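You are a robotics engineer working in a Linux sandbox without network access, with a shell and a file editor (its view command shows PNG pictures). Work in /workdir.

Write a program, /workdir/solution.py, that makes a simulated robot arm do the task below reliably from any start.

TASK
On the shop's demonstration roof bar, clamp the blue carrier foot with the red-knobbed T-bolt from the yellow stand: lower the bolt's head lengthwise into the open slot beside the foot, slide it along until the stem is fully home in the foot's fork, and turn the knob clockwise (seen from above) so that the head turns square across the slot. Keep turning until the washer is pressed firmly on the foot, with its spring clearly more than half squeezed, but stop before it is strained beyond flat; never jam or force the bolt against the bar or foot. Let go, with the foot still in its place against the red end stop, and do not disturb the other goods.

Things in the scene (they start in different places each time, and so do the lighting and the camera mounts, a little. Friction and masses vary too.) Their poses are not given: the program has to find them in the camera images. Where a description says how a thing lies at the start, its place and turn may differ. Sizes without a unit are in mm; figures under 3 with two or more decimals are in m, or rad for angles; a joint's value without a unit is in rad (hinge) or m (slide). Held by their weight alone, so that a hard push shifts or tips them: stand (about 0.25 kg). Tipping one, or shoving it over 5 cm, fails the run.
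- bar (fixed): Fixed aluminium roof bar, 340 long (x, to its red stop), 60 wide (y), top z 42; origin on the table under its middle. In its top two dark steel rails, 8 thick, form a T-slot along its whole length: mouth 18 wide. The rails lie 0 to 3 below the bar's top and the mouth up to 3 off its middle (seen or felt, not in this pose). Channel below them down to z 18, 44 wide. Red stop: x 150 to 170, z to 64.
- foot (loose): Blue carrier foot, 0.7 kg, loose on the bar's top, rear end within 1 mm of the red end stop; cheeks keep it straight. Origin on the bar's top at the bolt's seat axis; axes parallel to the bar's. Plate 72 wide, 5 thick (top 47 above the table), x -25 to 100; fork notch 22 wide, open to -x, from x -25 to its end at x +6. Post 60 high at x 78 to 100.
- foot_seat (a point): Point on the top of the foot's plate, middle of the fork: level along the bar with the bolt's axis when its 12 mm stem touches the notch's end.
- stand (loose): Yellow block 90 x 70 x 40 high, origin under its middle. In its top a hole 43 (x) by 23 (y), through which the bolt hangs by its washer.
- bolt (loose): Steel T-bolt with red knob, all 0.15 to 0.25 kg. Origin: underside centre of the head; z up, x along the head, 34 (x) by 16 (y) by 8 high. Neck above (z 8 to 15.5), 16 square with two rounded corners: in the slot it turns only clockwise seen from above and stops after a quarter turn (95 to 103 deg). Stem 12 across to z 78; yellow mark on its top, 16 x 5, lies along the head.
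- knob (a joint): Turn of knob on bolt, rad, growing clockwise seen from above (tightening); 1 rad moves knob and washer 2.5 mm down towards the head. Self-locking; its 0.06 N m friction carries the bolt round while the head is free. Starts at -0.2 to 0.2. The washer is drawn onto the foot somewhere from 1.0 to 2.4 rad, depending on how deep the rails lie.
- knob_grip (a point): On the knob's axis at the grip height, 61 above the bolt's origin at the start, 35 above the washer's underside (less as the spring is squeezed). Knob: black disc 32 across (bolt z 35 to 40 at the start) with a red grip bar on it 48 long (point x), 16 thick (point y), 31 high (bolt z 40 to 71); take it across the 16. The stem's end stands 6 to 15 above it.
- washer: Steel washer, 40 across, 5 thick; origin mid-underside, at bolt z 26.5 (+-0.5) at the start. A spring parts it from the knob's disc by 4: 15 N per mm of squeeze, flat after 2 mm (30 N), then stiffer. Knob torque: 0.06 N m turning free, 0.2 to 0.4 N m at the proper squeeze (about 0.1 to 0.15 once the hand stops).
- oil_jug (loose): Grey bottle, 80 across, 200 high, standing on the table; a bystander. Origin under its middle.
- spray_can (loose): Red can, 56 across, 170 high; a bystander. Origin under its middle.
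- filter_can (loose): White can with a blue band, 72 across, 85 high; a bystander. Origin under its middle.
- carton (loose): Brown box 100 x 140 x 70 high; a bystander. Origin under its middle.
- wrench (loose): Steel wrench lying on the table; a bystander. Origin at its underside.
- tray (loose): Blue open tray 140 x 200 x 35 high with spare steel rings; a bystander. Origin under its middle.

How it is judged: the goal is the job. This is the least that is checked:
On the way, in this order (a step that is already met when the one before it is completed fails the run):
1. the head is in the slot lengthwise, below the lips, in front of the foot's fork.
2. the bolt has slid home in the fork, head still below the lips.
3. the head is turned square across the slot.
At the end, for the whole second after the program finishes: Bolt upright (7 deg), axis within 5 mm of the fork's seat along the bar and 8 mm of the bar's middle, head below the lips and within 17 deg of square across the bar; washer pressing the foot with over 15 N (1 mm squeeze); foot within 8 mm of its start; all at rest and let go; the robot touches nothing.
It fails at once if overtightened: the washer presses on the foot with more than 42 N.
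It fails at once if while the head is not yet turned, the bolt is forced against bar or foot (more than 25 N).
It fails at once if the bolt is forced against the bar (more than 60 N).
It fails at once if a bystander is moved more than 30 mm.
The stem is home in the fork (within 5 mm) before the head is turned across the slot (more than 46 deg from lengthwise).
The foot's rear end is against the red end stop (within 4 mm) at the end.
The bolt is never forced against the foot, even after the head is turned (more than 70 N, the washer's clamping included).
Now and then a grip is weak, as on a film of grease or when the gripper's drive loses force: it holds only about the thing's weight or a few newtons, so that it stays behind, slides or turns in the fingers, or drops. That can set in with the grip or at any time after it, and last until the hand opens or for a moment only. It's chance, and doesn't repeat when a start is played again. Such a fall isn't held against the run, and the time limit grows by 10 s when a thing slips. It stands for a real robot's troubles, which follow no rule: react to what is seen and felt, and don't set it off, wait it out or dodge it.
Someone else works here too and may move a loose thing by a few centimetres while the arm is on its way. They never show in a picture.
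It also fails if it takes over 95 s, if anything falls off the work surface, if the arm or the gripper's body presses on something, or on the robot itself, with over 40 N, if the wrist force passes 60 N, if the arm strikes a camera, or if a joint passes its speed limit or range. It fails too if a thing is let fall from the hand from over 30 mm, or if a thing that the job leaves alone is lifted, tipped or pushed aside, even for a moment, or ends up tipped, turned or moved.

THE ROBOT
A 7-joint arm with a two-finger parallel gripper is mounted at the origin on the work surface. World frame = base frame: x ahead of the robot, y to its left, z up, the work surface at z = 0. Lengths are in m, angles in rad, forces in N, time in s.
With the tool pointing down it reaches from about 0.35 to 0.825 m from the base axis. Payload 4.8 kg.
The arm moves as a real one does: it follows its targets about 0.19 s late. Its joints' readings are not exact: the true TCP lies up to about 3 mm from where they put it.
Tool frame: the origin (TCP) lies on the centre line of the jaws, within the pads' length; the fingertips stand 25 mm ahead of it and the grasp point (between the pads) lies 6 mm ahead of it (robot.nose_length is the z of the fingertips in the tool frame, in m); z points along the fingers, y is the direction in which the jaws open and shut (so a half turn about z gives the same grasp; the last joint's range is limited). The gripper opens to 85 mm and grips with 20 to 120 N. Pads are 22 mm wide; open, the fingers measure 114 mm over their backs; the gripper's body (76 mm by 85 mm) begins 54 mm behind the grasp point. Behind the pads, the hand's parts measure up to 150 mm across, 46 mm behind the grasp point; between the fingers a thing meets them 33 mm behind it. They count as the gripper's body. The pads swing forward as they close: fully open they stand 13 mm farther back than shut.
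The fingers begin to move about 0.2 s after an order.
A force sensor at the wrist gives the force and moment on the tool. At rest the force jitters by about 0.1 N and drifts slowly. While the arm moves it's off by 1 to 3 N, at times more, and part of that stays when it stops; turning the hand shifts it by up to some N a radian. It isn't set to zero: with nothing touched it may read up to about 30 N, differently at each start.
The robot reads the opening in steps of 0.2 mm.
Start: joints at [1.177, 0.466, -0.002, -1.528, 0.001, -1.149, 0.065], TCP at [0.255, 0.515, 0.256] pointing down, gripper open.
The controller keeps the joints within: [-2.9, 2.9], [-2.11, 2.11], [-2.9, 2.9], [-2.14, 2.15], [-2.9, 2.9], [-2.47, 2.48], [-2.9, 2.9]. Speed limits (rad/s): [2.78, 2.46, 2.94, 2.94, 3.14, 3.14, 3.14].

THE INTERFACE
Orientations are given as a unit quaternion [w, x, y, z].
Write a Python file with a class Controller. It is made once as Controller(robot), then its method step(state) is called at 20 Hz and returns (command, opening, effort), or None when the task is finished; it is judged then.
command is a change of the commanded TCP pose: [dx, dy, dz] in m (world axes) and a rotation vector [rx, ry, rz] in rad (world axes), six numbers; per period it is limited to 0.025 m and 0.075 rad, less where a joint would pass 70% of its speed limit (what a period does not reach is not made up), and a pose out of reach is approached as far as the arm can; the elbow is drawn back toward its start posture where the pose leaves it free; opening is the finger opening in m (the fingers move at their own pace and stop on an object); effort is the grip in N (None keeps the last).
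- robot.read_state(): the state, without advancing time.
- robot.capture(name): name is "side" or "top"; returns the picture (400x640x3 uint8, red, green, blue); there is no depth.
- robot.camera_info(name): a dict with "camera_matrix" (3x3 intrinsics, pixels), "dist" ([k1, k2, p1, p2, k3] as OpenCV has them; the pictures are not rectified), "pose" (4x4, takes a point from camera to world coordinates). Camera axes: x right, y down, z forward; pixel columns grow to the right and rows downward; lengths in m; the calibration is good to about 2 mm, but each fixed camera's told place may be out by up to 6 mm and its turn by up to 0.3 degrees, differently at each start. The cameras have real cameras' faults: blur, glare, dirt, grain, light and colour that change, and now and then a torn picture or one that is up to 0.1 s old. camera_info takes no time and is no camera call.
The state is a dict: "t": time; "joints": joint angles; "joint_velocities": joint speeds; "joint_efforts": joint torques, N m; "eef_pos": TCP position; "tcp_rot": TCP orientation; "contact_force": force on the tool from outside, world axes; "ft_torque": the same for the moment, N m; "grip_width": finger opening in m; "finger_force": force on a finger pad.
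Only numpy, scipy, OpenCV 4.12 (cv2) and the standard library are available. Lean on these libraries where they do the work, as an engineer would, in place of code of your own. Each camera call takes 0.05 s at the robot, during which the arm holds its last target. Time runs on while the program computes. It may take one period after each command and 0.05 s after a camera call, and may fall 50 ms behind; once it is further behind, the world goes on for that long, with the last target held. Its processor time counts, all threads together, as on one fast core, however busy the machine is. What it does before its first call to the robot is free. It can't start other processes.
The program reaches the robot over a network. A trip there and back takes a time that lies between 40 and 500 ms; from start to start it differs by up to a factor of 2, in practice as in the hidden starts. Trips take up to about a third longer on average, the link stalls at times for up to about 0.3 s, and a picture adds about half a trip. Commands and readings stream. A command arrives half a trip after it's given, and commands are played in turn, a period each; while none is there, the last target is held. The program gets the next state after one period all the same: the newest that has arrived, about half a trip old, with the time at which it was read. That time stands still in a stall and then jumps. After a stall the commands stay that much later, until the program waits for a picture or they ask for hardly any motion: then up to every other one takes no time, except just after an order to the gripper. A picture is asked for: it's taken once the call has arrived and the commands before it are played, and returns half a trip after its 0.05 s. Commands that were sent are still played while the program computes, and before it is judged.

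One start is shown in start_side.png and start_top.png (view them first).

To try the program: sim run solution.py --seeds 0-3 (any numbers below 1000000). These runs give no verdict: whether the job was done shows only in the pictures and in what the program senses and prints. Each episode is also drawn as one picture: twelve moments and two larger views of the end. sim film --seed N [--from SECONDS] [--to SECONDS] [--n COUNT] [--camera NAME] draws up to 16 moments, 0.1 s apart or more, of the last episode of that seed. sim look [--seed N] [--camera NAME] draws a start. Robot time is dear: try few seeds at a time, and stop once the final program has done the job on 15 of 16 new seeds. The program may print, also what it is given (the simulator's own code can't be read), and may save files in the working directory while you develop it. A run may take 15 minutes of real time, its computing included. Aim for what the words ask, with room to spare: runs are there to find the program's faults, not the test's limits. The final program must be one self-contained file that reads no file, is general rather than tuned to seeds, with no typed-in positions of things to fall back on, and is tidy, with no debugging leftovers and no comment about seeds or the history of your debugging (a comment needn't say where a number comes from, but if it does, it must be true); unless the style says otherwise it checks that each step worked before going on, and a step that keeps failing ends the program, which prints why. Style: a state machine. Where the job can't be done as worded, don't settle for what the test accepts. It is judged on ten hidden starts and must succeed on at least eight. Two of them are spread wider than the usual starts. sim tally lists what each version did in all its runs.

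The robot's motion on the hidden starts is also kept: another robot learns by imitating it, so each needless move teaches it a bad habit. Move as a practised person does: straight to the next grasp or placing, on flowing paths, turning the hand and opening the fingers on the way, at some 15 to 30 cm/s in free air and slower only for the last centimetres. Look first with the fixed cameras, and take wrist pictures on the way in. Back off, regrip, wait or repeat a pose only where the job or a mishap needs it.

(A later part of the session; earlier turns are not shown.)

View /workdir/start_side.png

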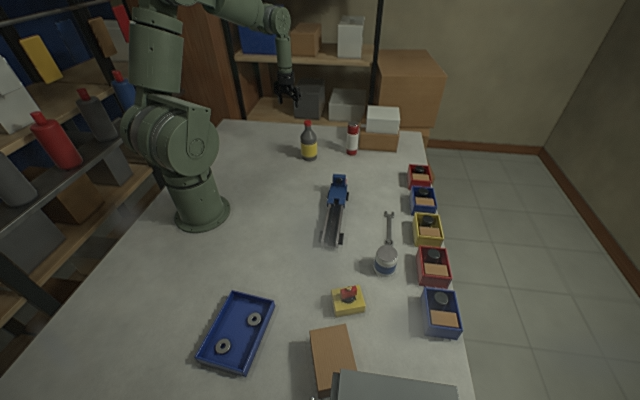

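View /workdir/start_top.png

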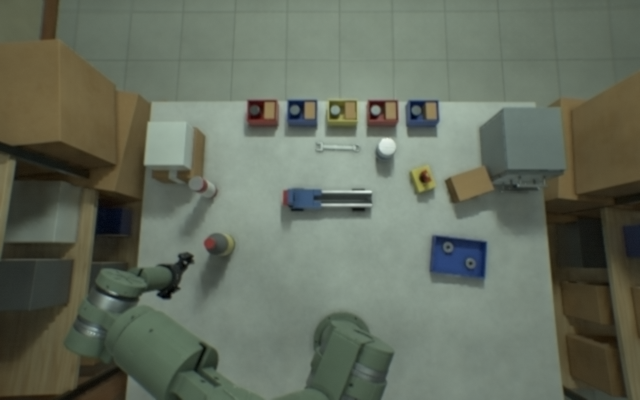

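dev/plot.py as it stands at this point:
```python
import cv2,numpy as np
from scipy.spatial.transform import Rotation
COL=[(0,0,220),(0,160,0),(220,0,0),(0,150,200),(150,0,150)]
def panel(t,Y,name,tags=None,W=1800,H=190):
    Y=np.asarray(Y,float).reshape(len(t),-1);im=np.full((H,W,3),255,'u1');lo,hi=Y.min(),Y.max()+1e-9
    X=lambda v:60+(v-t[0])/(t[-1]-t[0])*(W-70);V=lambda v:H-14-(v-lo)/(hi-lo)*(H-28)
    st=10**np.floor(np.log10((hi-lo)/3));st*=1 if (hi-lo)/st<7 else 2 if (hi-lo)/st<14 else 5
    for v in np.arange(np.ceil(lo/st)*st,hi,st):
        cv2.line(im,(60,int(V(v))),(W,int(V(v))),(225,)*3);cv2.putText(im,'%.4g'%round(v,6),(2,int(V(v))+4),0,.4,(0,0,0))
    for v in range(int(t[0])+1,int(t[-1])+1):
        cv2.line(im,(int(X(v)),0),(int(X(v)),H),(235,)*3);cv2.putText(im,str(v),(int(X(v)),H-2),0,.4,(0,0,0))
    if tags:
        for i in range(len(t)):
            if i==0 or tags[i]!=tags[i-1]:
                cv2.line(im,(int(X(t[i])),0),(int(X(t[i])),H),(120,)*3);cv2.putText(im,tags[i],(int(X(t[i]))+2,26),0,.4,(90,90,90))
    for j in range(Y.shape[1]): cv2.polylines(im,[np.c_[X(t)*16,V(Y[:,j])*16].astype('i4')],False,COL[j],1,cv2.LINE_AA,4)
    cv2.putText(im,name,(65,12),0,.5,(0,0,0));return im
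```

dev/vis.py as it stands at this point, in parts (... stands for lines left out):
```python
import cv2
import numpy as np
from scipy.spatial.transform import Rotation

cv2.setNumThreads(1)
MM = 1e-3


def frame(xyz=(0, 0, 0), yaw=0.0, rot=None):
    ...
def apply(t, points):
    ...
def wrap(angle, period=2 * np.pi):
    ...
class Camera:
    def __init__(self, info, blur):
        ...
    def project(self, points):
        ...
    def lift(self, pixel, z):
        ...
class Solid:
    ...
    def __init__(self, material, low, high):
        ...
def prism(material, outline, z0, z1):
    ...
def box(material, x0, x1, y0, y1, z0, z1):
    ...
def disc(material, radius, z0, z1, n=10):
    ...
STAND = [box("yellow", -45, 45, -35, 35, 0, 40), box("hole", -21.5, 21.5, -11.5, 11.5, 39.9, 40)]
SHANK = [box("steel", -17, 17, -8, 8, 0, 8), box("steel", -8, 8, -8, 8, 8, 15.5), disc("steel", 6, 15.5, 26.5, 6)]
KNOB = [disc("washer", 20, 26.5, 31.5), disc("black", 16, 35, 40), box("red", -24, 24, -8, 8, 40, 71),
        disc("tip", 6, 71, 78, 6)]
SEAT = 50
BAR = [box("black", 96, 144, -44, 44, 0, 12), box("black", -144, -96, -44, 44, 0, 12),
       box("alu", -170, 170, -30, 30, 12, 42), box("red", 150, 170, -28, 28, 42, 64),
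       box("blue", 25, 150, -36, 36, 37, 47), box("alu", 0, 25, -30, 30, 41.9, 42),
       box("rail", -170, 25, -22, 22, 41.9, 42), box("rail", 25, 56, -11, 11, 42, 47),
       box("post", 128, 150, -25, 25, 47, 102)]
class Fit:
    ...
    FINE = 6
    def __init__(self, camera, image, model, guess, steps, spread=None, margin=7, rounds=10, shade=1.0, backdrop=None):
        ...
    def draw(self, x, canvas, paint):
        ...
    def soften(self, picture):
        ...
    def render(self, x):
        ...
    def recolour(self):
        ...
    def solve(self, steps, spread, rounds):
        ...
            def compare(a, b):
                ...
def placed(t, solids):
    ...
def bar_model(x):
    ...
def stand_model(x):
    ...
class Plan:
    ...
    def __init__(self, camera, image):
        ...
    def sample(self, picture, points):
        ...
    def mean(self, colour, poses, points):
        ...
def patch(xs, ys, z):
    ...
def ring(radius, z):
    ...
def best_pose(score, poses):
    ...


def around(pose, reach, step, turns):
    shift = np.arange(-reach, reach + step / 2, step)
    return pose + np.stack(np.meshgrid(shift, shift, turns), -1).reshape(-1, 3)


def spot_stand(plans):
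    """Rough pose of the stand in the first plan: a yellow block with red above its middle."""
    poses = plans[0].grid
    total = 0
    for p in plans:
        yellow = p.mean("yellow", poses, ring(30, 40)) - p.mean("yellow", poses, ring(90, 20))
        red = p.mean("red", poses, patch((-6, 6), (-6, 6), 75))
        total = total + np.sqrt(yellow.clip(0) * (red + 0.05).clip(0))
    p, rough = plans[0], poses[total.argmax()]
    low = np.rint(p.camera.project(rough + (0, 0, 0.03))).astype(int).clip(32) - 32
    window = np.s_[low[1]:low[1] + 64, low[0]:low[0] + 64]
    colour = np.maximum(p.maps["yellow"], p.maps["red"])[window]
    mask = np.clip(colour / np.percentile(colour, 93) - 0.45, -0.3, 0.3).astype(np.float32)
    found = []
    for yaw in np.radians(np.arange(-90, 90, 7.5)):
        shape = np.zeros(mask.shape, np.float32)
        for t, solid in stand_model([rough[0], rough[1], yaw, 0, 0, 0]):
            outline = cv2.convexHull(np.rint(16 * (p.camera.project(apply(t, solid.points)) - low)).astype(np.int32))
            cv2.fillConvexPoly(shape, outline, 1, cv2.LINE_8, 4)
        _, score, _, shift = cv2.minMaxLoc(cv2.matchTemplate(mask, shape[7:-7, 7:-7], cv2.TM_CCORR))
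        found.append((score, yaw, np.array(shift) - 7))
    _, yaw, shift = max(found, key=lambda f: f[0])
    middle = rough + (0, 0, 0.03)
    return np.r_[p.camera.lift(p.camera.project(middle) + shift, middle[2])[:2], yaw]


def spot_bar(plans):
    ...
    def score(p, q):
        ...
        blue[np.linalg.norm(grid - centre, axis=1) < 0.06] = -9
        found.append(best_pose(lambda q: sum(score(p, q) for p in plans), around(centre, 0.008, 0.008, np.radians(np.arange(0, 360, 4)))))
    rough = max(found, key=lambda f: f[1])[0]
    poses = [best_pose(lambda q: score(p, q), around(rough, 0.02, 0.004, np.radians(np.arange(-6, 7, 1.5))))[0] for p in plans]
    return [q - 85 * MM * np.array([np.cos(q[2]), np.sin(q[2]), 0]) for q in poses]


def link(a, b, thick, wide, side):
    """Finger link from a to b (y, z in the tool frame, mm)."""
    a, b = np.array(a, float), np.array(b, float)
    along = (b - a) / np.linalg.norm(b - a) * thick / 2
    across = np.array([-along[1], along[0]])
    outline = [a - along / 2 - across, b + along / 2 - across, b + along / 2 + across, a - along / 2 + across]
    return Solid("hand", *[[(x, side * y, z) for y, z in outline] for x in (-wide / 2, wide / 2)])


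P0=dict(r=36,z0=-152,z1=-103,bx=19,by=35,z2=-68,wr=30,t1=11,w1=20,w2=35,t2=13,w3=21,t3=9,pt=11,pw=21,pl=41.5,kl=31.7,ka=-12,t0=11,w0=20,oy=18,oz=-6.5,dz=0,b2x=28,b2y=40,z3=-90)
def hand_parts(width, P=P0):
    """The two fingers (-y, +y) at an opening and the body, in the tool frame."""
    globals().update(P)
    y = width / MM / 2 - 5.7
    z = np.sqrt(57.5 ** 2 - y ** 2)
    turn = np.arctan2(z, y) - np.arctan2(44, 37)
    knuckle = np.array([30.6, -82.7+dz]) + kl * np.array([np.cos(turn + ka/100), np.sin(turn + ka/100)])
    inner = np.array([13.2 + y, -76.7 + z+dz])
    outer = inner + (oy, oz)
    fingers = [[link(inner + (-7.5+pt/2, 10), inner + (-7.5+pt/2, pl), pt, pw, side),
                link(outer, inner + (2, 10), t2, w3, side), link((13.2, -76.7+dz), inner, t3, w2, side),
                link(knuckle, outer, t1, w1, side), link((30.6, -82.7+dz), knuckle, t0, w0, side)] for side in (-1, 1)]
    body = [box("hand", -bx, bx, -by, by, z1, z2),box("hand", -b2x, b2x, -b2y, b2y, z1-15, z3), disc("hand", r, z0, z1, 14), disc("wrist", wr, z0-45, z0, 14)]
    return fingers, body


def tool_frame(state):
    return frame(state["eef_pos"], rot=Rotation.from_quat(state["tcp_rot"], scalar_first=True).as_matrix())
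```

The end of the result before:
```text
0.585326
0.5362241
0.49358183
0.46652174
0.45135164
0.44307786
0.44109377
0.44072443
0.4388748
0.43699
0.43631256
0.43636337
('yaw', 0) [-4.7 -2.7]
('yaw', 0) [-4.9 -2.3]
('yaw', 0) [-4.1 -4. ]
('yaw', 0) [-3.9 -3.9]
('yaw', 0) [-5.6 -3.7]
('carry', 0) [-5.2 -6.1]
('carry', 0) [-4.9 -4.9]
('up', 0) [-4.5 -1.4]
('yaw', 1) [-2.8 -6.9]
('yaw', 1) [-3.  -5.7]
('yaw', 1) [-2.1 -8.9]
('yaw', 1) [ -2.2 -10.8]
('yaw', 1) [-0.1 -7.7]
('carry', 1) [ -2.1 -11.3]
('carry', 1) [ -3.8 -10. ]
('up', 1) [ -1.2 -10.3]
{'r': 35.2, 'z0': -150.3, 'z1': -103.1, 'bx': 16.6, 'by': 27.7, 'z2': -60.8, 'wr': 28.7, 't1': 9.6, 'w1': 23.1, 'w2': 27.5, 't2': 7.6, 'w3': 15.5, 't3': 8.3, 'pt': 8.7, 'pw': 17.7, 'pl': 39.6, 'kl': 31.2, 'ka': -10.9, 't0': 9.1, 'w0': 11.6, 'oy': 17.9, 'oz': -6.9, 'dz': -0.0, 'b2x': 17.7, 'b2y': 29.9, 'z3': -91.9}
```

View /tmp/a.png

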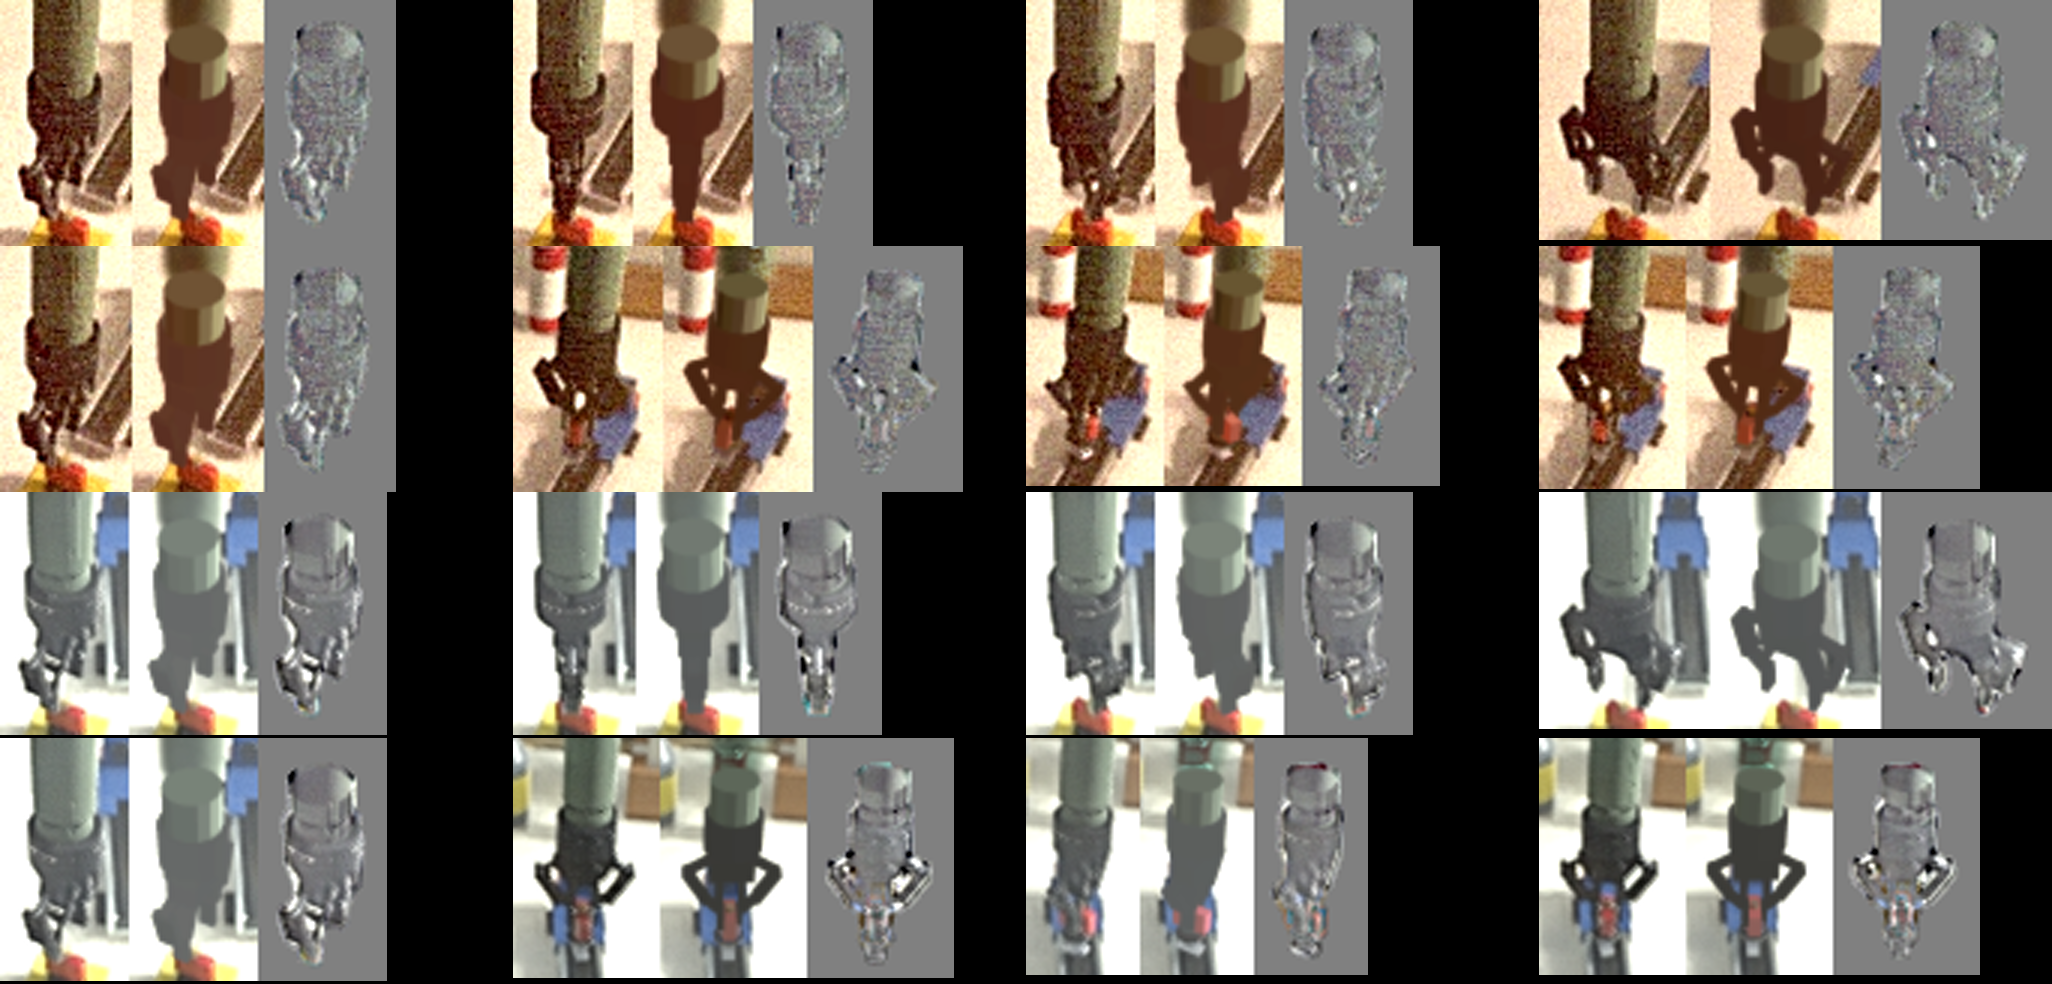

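```bash
cd /workdir; python3 - <<'E'
s=open('dev/vis.py').read()
s=s[:s.index('def link(')].rstrip()+'\n'
s=s.replace('''def spot_stand(plans):''','''def spot_stand(plans, near=None):''').replace('''    poses = plans[0].grid
    total = 0''','''    poses = plans[0].grid
    if near is not None:
        poses = poses[np.linalg.norm(poses[:, :2] - near[:2], axis=1) < 0.1]
    total = 0''')
s=s.replace("import cv2\n","from functools import lru_cache\n\nimport cv2\n",1).replace("from scipy.spatial","from scipy.interpolate import BSpline\nfrom scipy.spatial")
s+='''

def link(a, b, thick, wide, side):
    """Finger link from a to b (y, z in the tool frame, mm)."""
    a, b = np.array(a, float), np.array(b, float)
    along = (b - a) / np.linalg.norm(b - a) * thick / 2
    across = np.array([-along[1], along[0]])
    outline = [a - along / 2 - across, b + along / 2 - across, b + along / 2 + across, a - along / 2 + across]
    return Solid("hand", *[[(x, side * y, z) for y, z in outline] for x in (-wide / 2, wide / 2)])


PALM = [box("hand", -17, 17, -28, 28, -103, -61), disc("hand", 35.2, -150.3, -103, 14), disc("wrist", 28.7, -195, -150.3, 14)]


@lru_cache
def finger(width, side):
    y = width / MM / 2 - 5.7
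    z = np.sqrt(57.5 ** 2 - y ** 2)
    turn = np.arctan2(z, y) - 0.98
    root, pivot = np.array([30.6, -82.7]), np.array([13.2, -76.7])
    knuckle = root + 31.2 * np.array([np.cos(turn), np.sin(turn)])
    inner = pivot + (y, z)
    outer = inner + (18, -7)
    return [link(inner + (-3.2, 10), inner + (-3.2, 39.6), 8.7, 17.7, side), link(outer, inner + (2, 10), 7.6, 15.5, side),
            link(pivot, inner, 8.3, 27.5, side), link(knuckle, outer, 9.6, 23, side), link(root, knuckle, 9, 11.6, side)]


def hand_model(camera, tool, width, held=None):
    """The hand, shifted by x[:2] from where the arm reports it; held(x) is the bolt's pose in the tool frame."""
    near = 1 if (camera.pose[:3, 3] - tool[:3, 3]) @ tool[:3, 1] > 0 else -1

    def model(x):
        t = frame((x[0], x[1], 0)) @ tool
        bolt = placed(t @ held(x), SHANK + KNOB) if held else []
        return placed(t, finger(width, -near)) + bolt + placed(t, finger(width, near) + PALM)
    return model


def tool_frame(state):
    return frame(state["eef_pos"], rot=Rotation.from_quat(state["tcp_rot"], scalar_first=True).as_matrix())
'''
open('dev/vis.py','w').write(s)
E
cat > dev/ctl.py <<'E'


DT = 0.05
FLIP = frame(rot=np.diag([1.0, -1.0, -1.0]))
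UP = np.array([0.0, 0.0, 1.0])
HANG = 13.5 * MM
HOLD = 68.5 * MM
EFFORT = 80
OPEN = 0.060
TILT = 0.21
ENTRY = (SEAT - 56) * MM
FLOOR = 18 * MM
PITCH = 2.5 * MM
CREEP = 2.5 * MM


def ease(u):
    u = np.clip(u, 0, 1)
    return u * u * (3 - 2 * u)


def turn_between(a, b):
    return Rotation.from_matrix(b[:3, :3] @ a[:3, :3].T).as_rotvec()


def yaw_of(t):
    return np.arctan2(t[1, 0], t[0, 0])


def deadband(value, width):
    return value - np.clip(value, -width, width)


class Controller:
    def __init__(self, robot):
        self.robot = robot
        self.side = Camera(robot.camera_info("side"), 0.5)
        self.top = Camera(robot.camera_info("top"), 1.1)
        self.opening, self.effort = 0.085, EFFORT
        self.target = None
        self.name = "survey"
        self.action = self.survey()
        self.history = []

    def step(self, state):
        self.sense(state)
        if self.target is None:
            self.target = self.tool.copy()
        before = self.target.copy()
        while True:
            try:
                next(self.action)
                break
            except StopIteration as finished:
                self.name = finished.value
                if self.name is None:
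                    return None
                self.action = getattr(self, self.name)()
        return np.r_[self.target[:3, 3] - before[:3, 3], turn_between(before, self.target)], self.opening, self.effort

    def sense(self, state):
        self.state = state
        self.tool = tool_frame(state)
        self.history = self.history[-5:] + [np.r_[state["contact_force"], state["ft_torque"]]]

    def tare(self):
        self.zero = np.mean(self.history, 0)

    @property
    def force(self):
        """Contact force in the bar's axes."""
        return (self.history[-1] - self.zero)[:3] @ self.bar[:3, :3]

    def picture(self):
        image = self.robot.capture("side")
        self.sense(self.robot.read_state())
        return image

    def wait(self, seconds):
        for _ in range(round(seconds / DT)):
            yield

    def glide(self, goal, via=(), speed=0.28, turning=(0, 1), turn=None, end_speed=0.0):
        start = self.target.copy()
        points = np.array([start[:3, 3], *via, goal[:3, 3]])
        degree = min(3, len(points) - 1)
        knots = np.r_[[0] * degree, np.linspace(0, 1, len(points) - degree + 1), [1] * degree]
        path = BSpline(knots, points, degree)(np.linspace(0, 1, 200))
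        arc = np.r_[0, np.cumsum(np.linalg.norm(np.diff(path, axis=0), axis=1))] + 1e-9 * np.arange(200)
        spin = wrap(yaw_of(goal) - yaw_of(start)) if turn is None else turn
        lean = Rotation.from_matrix(start[:3, :3].T @ frame(yaw=-spin)[:3, :3] @ goal[:3, :3]).as_rotvec()
        ramp = min(0.7, np.sqrt(arc[-1] / 0.3) + 0.1)
        seconds = max(arc[-1] / speed + ramp, 2 * ramp, 1.5 * np.hypot(spin, np.linalg.norm(lean)) / 1.35 / (turning[1] - turning[0]))
        u = (np.arange(int(np.ceil(seconds / DT))) + 0.5) * DT
        done = np.cumsum(ease(u / ramp) * ease((u[-1] + DT / 2 - u) / ramp))
        for i, s in enumerate(done / done[-1] * arc[-1]):
            share = ease(((i + 1) / len(u) - turning[0]) / (turning[1] - turning[0]))
            rot = frame(yaw=spin * share)[:3, :3] @ start[:3, :3] @ Rotation.from_rotvec(lean * share).as_matrix()
            self.target = frame([np.interp(s, arc, path[:, k]) for k in range(3)], rot=rot)
            yield

    def wrist_at(self, xy, yaw):
        """Last joint's angle with the hand pointing down at a place and yaw."""
        here = self.tool[:3, 3]
        return self.state["joints"][6] + wrap(np.arctan2(xy[1], xy[0]) - np.arctan2(here[1], here[0])) - (yaw - yaw_of(self.tool))

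    def bolt_at(self, tool):
        """Position of the head's underside in the bar's frame."""
        return (np.linalg.inv(self.bar) @ tool @ self.held)[:3, 3]

    def nudge(self, shift, turn=(0, 0, 0), pivot=(0, 0, 0)):
        """Moves the target by a shift and a turn about a point of the bolt, both in the bar's axes."""
        centre = apply(self.target @ self.held, pivot)
        rot = Rotation.from_rotvec(self.bar[:3, :3] @ turn).as_matrix()
        self.target = frame(centre - rot @ centre + self.bar[:3, :3] @ shift, rot=rot) @ self.target

    @property
    def lead(self):
        return self.bolt_at(self.target) - self.bolt_at(self.tool)

    def fit_stand(self, image, guess):
        return Fit(self.side, image, stand_model, guess, [MM, MM, 0.03, MM, MM, 0.06], shade=0.2)

    def survey(self):
        self.backdrop = self.robot.capture("side")
        above = self.robot.capture("top")
        plans = [Plan(self.side, self.backdrop), Plan(self.top, above)]
        self.stand = self.fit_stand(self.backdrop, np.r_[spot_stand(plans), 0, 0, 0]).x
        fits = [Fit(c, i, bar_model, g, [MM, MM, 0.008]) for c, i, g in zip((self.side, self.top), (self.backdrop, above), spot_bar(plans))]
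        self.bar_seen = frame((*fits[0].x[:2], 0), fits[0].x[2] + wrap(fits[1].x[2] - fits[0].x[2]) / 2)
        self.bar = self.bar_seen.copy()
        self.shift = np.zeros(3)
        self.dbg = dict(bar=[f.x for f in fits], stand=[self.stand])
        yield
        return "approach"

    def grasp_pose(self, height):
        knob = apply(frame((*self.stand[:2], 0), self.stand[2]), (*self.stand[3:5], height)) - self.shift
        yaws = self.stand[2] + self.stand[5] + np.pi * np.arange(-2, 3)
        yaw = yaws[np.abs(self.wrist_at(knob, yaws) + 0.7).argmin()]
        return frame(knob, yaw) @ FLIP, yaw - yaw_of(self.target)

    def approach(self):
        goal, turn = self.grasp_pose(0.150)
        start, end = self.target[:3, 3], goal[:3, 3]
        self.opening = OPEN
        via = [start + (end - start) * (0.4, 0.4, 0), start + (end - start) * (0.92, 0.92, 0)]
        yield from self.glide(goal, via, turn=turn, turning=(0, 0.9))
        return "aim"

    def aim(self):
        yield from self.wait(0.3)
        image = self.picture()
        hand = Fit(self.side, image, hand_model(self.side, self.tool, self.state["grip_width"]), [0, 0], [MM, MM], backdrop=self.backdrop)
        self.shift = np.r_[hand.x, 0]
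        rough = spot_stand([Plan(self.side, image)], self.stand)
        stand = self.fit_stand(image, np.r_[rough, 0, 0, self.stand[5]]).x
        self.dbg['stand'].append(stand.copy()); self.dbg['shift'] = [self.shift]
        stand[5] = (stand[5] + self.stand[5]) / 2
        self.stand = stand
        return "grasp"

    def grasp(self):
        goal, turn = self.grasp_pose(HANG + HOLD)
        yield from self.glide(goal, [goal[:3, 3] + 0.05 * UP], speed=0.12, turn=turn, turning=(0, 0.7))
        yield from self.wait(0.1)
        self.opening = 0.0
        yield from self.wait(0.7)
        self.picture()
        self.held = np.linalg.inv(frame((*self.tool[:2, 3], self.tool[2, 3] - HANG), 0) @ FLIP) @ frame((*self.tool[:2, 3], 0), -self.stand[5])
        self.knob = -self.stand[5]
        return "carry"

    def entry_pose(self, height):
        """Tool pose that holds the head's low edge over the slot, the bolt leaning towards the arm's base."""
        lean = frame(rot=Rotation.from_rotvec([-self.sign * TILT, 0, 0]).as_matrix())
        return self.bar @ frame((ENTRY, self.sign * 1.0 * MM, height)) @ lean @ frame((0, -self.sign * 8 * MM, 0)) @ np.linalg.inv(self.held)

    def carry(self):
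        self.bar = frame(-self.shift) @ self.bar_seen
        self.sign = -np.sign(self.bar[:3, 1] @ self.bar[:3, 3])
        goal = self.entry_pose(56 * MM)
        start, end = self.target[:3, 3], goal[:3, 3]
        turn = wrap(yaw_of(goal) - yaw_of(self.target))
        via = [start + 0.03 * UP, start + 0.06 * UP, start + 0.11 * UP, end + 0.07 * UP]
        yield from self.glide(goal, via, turn=turn, turning=(0.2, 0.95))
        return "check"

    def check(self):
        yield from self.wait(0.3)
        image = self.picture()
        model = hand_model(self.side, self.tool, self.state["grip_width"], lambda x: frame((0, 0, x[2])) @ self.held)
        hand = Fit(self.side, image, model, [*self.shift[:2], 0], [MM, MM, MM], backdrop=self.backdrop)
        self.dbg['shift'].append(hand.x)
        self.shift = (self.shift + 2 * np.r_[hand.x[:2], 0]) / 3
        self.bar = frame(-self.shift) @ self.bar_seen
        return "touch_rail"

    def touch(self, lowest):
        """Creeps down until the bolt meets something; tells whether it did."""
        while self.force[2] < 1.8:
            if self.bolt_at(self.tool)[2] < lowest:
                return False
            self.nudge((0, DT * 0.4 * MM * deadband(self.force[1], 1.0), -DT * CREEP * (self.lead[2] > -1.6 * MM)))
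            yield
        self.nudge((0, 0, 0.25 * CREEP))
        return True

    def touch_rail(self):
        yield from self.glide(self.entry_pose(43 * MM))
        yield from self.wait(0.2)
        self.tare()
        yield from self.touch(34 * MM)
        self.dbg['rail'] = self.bolt_at(self.tool)
        return "find_wall"

    def find_wall(self):
        firm = 0
        while firm < 4:
            f = self.force
            push = -self.sign * f[1]
            v = 0.45 * MM * (9 - push)
            self.nudge(DT * np.array([0, self.sign * v, -np.tan(TILT) * max(v, 0) * (f[2] < 4) + 0.1 * MM * (f[2] - 2.5)]))
            firm = firm + 1 if push > 6.5 else 0
            yield
        self.dbg['wall'] = self.bolt_at(self.tool)
        return "right_up"

    def right_up(self):
        n = 26
        for i in range(n):
            f = self.force
            roll = self.sign * TILT * (ease((i + 1) / n) - ease(i / n))
            self.nudge(DT * np.array([0, 0.45 * MM * (f[1] + self.sign * 3 * (1 - i / n)), 0.15 * MM * max(f[2] - 2, 0) - 2 * MM * (f[2] < 4)]),
                       (roll, 0, 0), (0, self.sign * 8 * MM, 0))
            yield
        return "lower"

    def lower(self):
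        while (left := self.bolt_at(self.target)[2] - FLOOR - 2 * MM) > 0:
            f = self.force
            v = min(15 * MM, CREEP + 3 * left) * np.clip(1 - (f[2] - 2) / 3, -0.3, 1)
            self.nudge(DT * np.array([0, 0.45 * MM * f[1], -v]))
            yield
        yield from self.touch(FLOOR - 5 * MM)
        self.dbg['floor'] = self.bolt_at(self.tool)
        self.held = frame((0, 0, self.bolt_at(self.tool)[2] - FLOOR)) @ self.held
        return "slide"

    def slide(self):
        height = 21.8 * MM + PITCH / 2 * self.knob
        self.level = height
        z0 = self.bolt_at(self.target)[2]
        for i in range(12):
            self.nudge((0, DT * 0.45 * MM * self.force[1], (height - z0) * (ease((i + 1) / 8) - ease(i / 8))))
            yield
        v = 0
        while True:
            f, here = self.force, self.bolt_at(self.tool)
            if f[0] < -5:
                break
            left = (SEAT - 5) * MM - self.bolt_at(self.target)[0]
            v = min(v + 6 * MM, 45 * MM, 4 * MM + 3 * max(left, 0))
            self.nudge(DT * np.array([v, 0.45 * MM * deadband(f[1], 0.5), 0.8 * (height - here[2])]))
            yield
        self.dbg['home'] = self.bolt_at(self.tool)
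        self.nudge((-1.2 * MM, 0, 0))
        return "tighten"

    def tighten(self):
        turned, follow, w = 0, False, 0
        m0 = None
        while self.state["joints"][6] < 2.6:
            f = self.force
            self.torque = (self.history[-1] - self.zero)[5]
            follow = follow or f[2] < -3
            w = min(w + 0.15, 1.2 if turned < 1.7 else 0.5)
            if turned > 2.4 and self.torque > 0.2:
                break
            self.nudge(DT * np.array([0.3 * MM * (f[0] + 1), 0.3 * MM * f[1], 0.08 * MM * deadband(f[2], 1) - follow * w * PITCH]), (0, 0, -w * DT))
            turned += w * DT
            yield
        yield from self.wait(1)
        return "leave"

    def leave(self):
        self.opening = 0.04
        yield from self.wait(0.5)
        yield from self.glide(frame(0.07 * UP) @ self.target)
        self.picture()
        return None
E
cat > dev/wrap.py <<'E'


import pickle as _pk, time as _tm, traceback as _tb
class _Rob:
    def __init__(s,r,c): s.r=r; s.c=c
    def __getattr__(s,k): return getattr(s.r,k)
    def capture(s,n):
        im=s.r.capture(n); s.c._pics.append((n,im,s.r.read_state(),s.c.name)); return im
_C=Controller
class Controller(_C):
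    def __init__(s,r):
        s._pics=[];s._log=[];s._id=_tm.time_ns();s._info={c:r.camera_info(c) for c in('side','top')}
        super().__init__(_Rob(r,s))
    def _save(s):
        _pk.dump(dict(info=s._info,log=s._log,pics=s._pics,dbg=getattr(s,'dbg',{}),bar=getattr(s,'bar',None)),open('dev/d/r%d.pkl'%s._id,'wb'))
    def step(s,st):
        try: out=super().step(st)
        except Exception: _tb.print_exc(); out=None
        if not s._log: print('id r%d'%s._id)
        e=dict(st,tag=s.name,target=s.target.copy(),open=s.opening)
        if hasattr(s,'held') and hasattr(s,'zero'): e.update(b=s.bolt_at(s.tool),bc=s.bolt_at(s.target),f=s.force,m=(s.history[-1]-s.zero)[3:])
        if out is not None: s._log.append(e)
        if out is None or len(s._log)%20==0: s._save()
        if out is None:
            np.set_printoptions(precision=1,suppress=True,linewidth=200)
            L=s._log;print(' '.join('%s@%.1f'%(l['tag'],l['t']) for i,l in enumerate(L) if i==0 or l['tag']!=L[i-1]['tag']))
            for k,v in getattr(s,'dbg',{}).items(): print(k,*[np.array(x)*1e3 for x in (v if isinstance(v,list) else [v])])
        return out
E
cat > dev/pl.py <<'E'
import sys,pickle,glob;sys.path.insert(0,'dev')
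from plot import *
def draw(fn,out,t0=None,t1=999):
    d=pickle.load(open(fn,'rb'));L=[l for l in d['log'] if 'b' in l and (l['t']>=t0 if t0 else l['tag'] not in('carry','check','grasp','aim')) and l['t']<t1];g=lambda k:np.array([l[k] for l in L]);t=g('t');tags=list(g('tag'))
    b,bc=g('b')*1e3,g('bc')*1e3
    cv2.imwrite(out,np.vstack([panel(t,g('f'),'F',tags,H=260),panel(t,g('m')[:,2],'Mz',tags,H=240),panel(t,np.c_[b[:,0],bc[:,0]],'x',tags,H=130),panel(t,np.c_[b[:,1],bc[:,1]],'y',tags),panel(t,np.c_[b[:,2],bc[:,2]].clip(0,45),'z',tags,H=240),panel(t,np.c_[g('joints')[:,6]],'q7',tags,H=110),panel(t,np.c_[(g('grip_width')*1e3).clip(0,30),g('finger_force')/4],'w',tags,H=110)]))
if __name__=='__main__':
    if sys.argv[1].isdigit():
        for f,o in zip(sorted(glob.glob('dev/d/r*.pkl'))[-int(sys.argv[1]):],'abcdefgh'): print(f,o);draw(f,'/tmp/%s.png'%o)
    else: draw(glob.glob('dev/d/*%s.pkl'%sys.argv[1][1:])[0],'/tmp/%s.png'%sys.argv[2],*map(float,sys.argv[3:]))
E
cat dev/vis.py dev/ctl.py dev/wrap.py > dev/run.py; sim run dev/run.py --seeds 4,8; python3 dev/pl.py 2
```

View /tmp/a.png

View /tmp/b.png

```text
seed 4: ran (35.88 s, 0.56 s of it while the program computed)
  peaks (forces smoothed over 0.04 s; joint_speed as a share of its limit): {'wrist_N': 22.38, 'joint_speed': 0.35}
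  printed:
    id r1799220756435410481
    survey@0.0 approach@0.6 aim@4.0 grasp@4.3 carry@6.8 check@9.3 touch_rail@9.6 find_wall@13.7 right_up@16.3 lower@17.6 slide@22.4 tighten@28.0 leave@32.5
    bar [ 623.2   96.5 1325.8] [ 621.4  100.1 1320. ]
    stand [ 554.9 -161.1 -262.4    2.7   -1.5  -93.9] [ 555.1 -160.3 -269.7    2.1   -1.3  -14.2]
    shift [-5.5 -1.5  0. ] [-3.7 -4.  -1.7]
    rail [-5.5 -7.1 39.2]
    wall [-5.5  0.7 38. ]
    floor [-5.3 -2.  19.7]
    home [56.2 -0.3 21.8]
seed 8: ran (34.49 s, 0.53 s of it while the program computed)
  peaks (forces smoothed over 0.04 s; joint_speed as a share of its limit): {'wrist_N': 26.36, 'joint_speed': 0.34}
  printed:
    id r1799220756745514757
    survey@0.0 approach@0.7 aim@4.1 grasp@4.4 carry@6.8 check@9.9 touch_rail@10.2 find_wall@16.3 right_up@18.2 lower@19.5 slide@22.0 tighten@23.4 leave@31.3
    bar [ 570.9  121.5 1744. ] [ 572.6  133.  1746.5]
    stand [ 534.2 -148.5 -169.     0.7   -1.2 -171. ] [ 534.4 -148.9 -165.     1.4   -1.   -93.5]
    shift [-3.7 -6.   0. ] [-0.1 -9.5 -0.8]
    rail [-5.6 -7.1 37.7]
    wall [-5.5 -1.9 37.1]
    floor [-5.9 -1.5 24.8]
    home [-4.  -0.7 19.8]
seed 4 drawn, picture: /workdir/pics/film_16_4.png
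seed 8 drawn, picture: /workdir/pics/film_16_8.png
2 run
dev/d/r1799220756435410481.pkl a
dev/d/r1799220756745514757.pkl b
```

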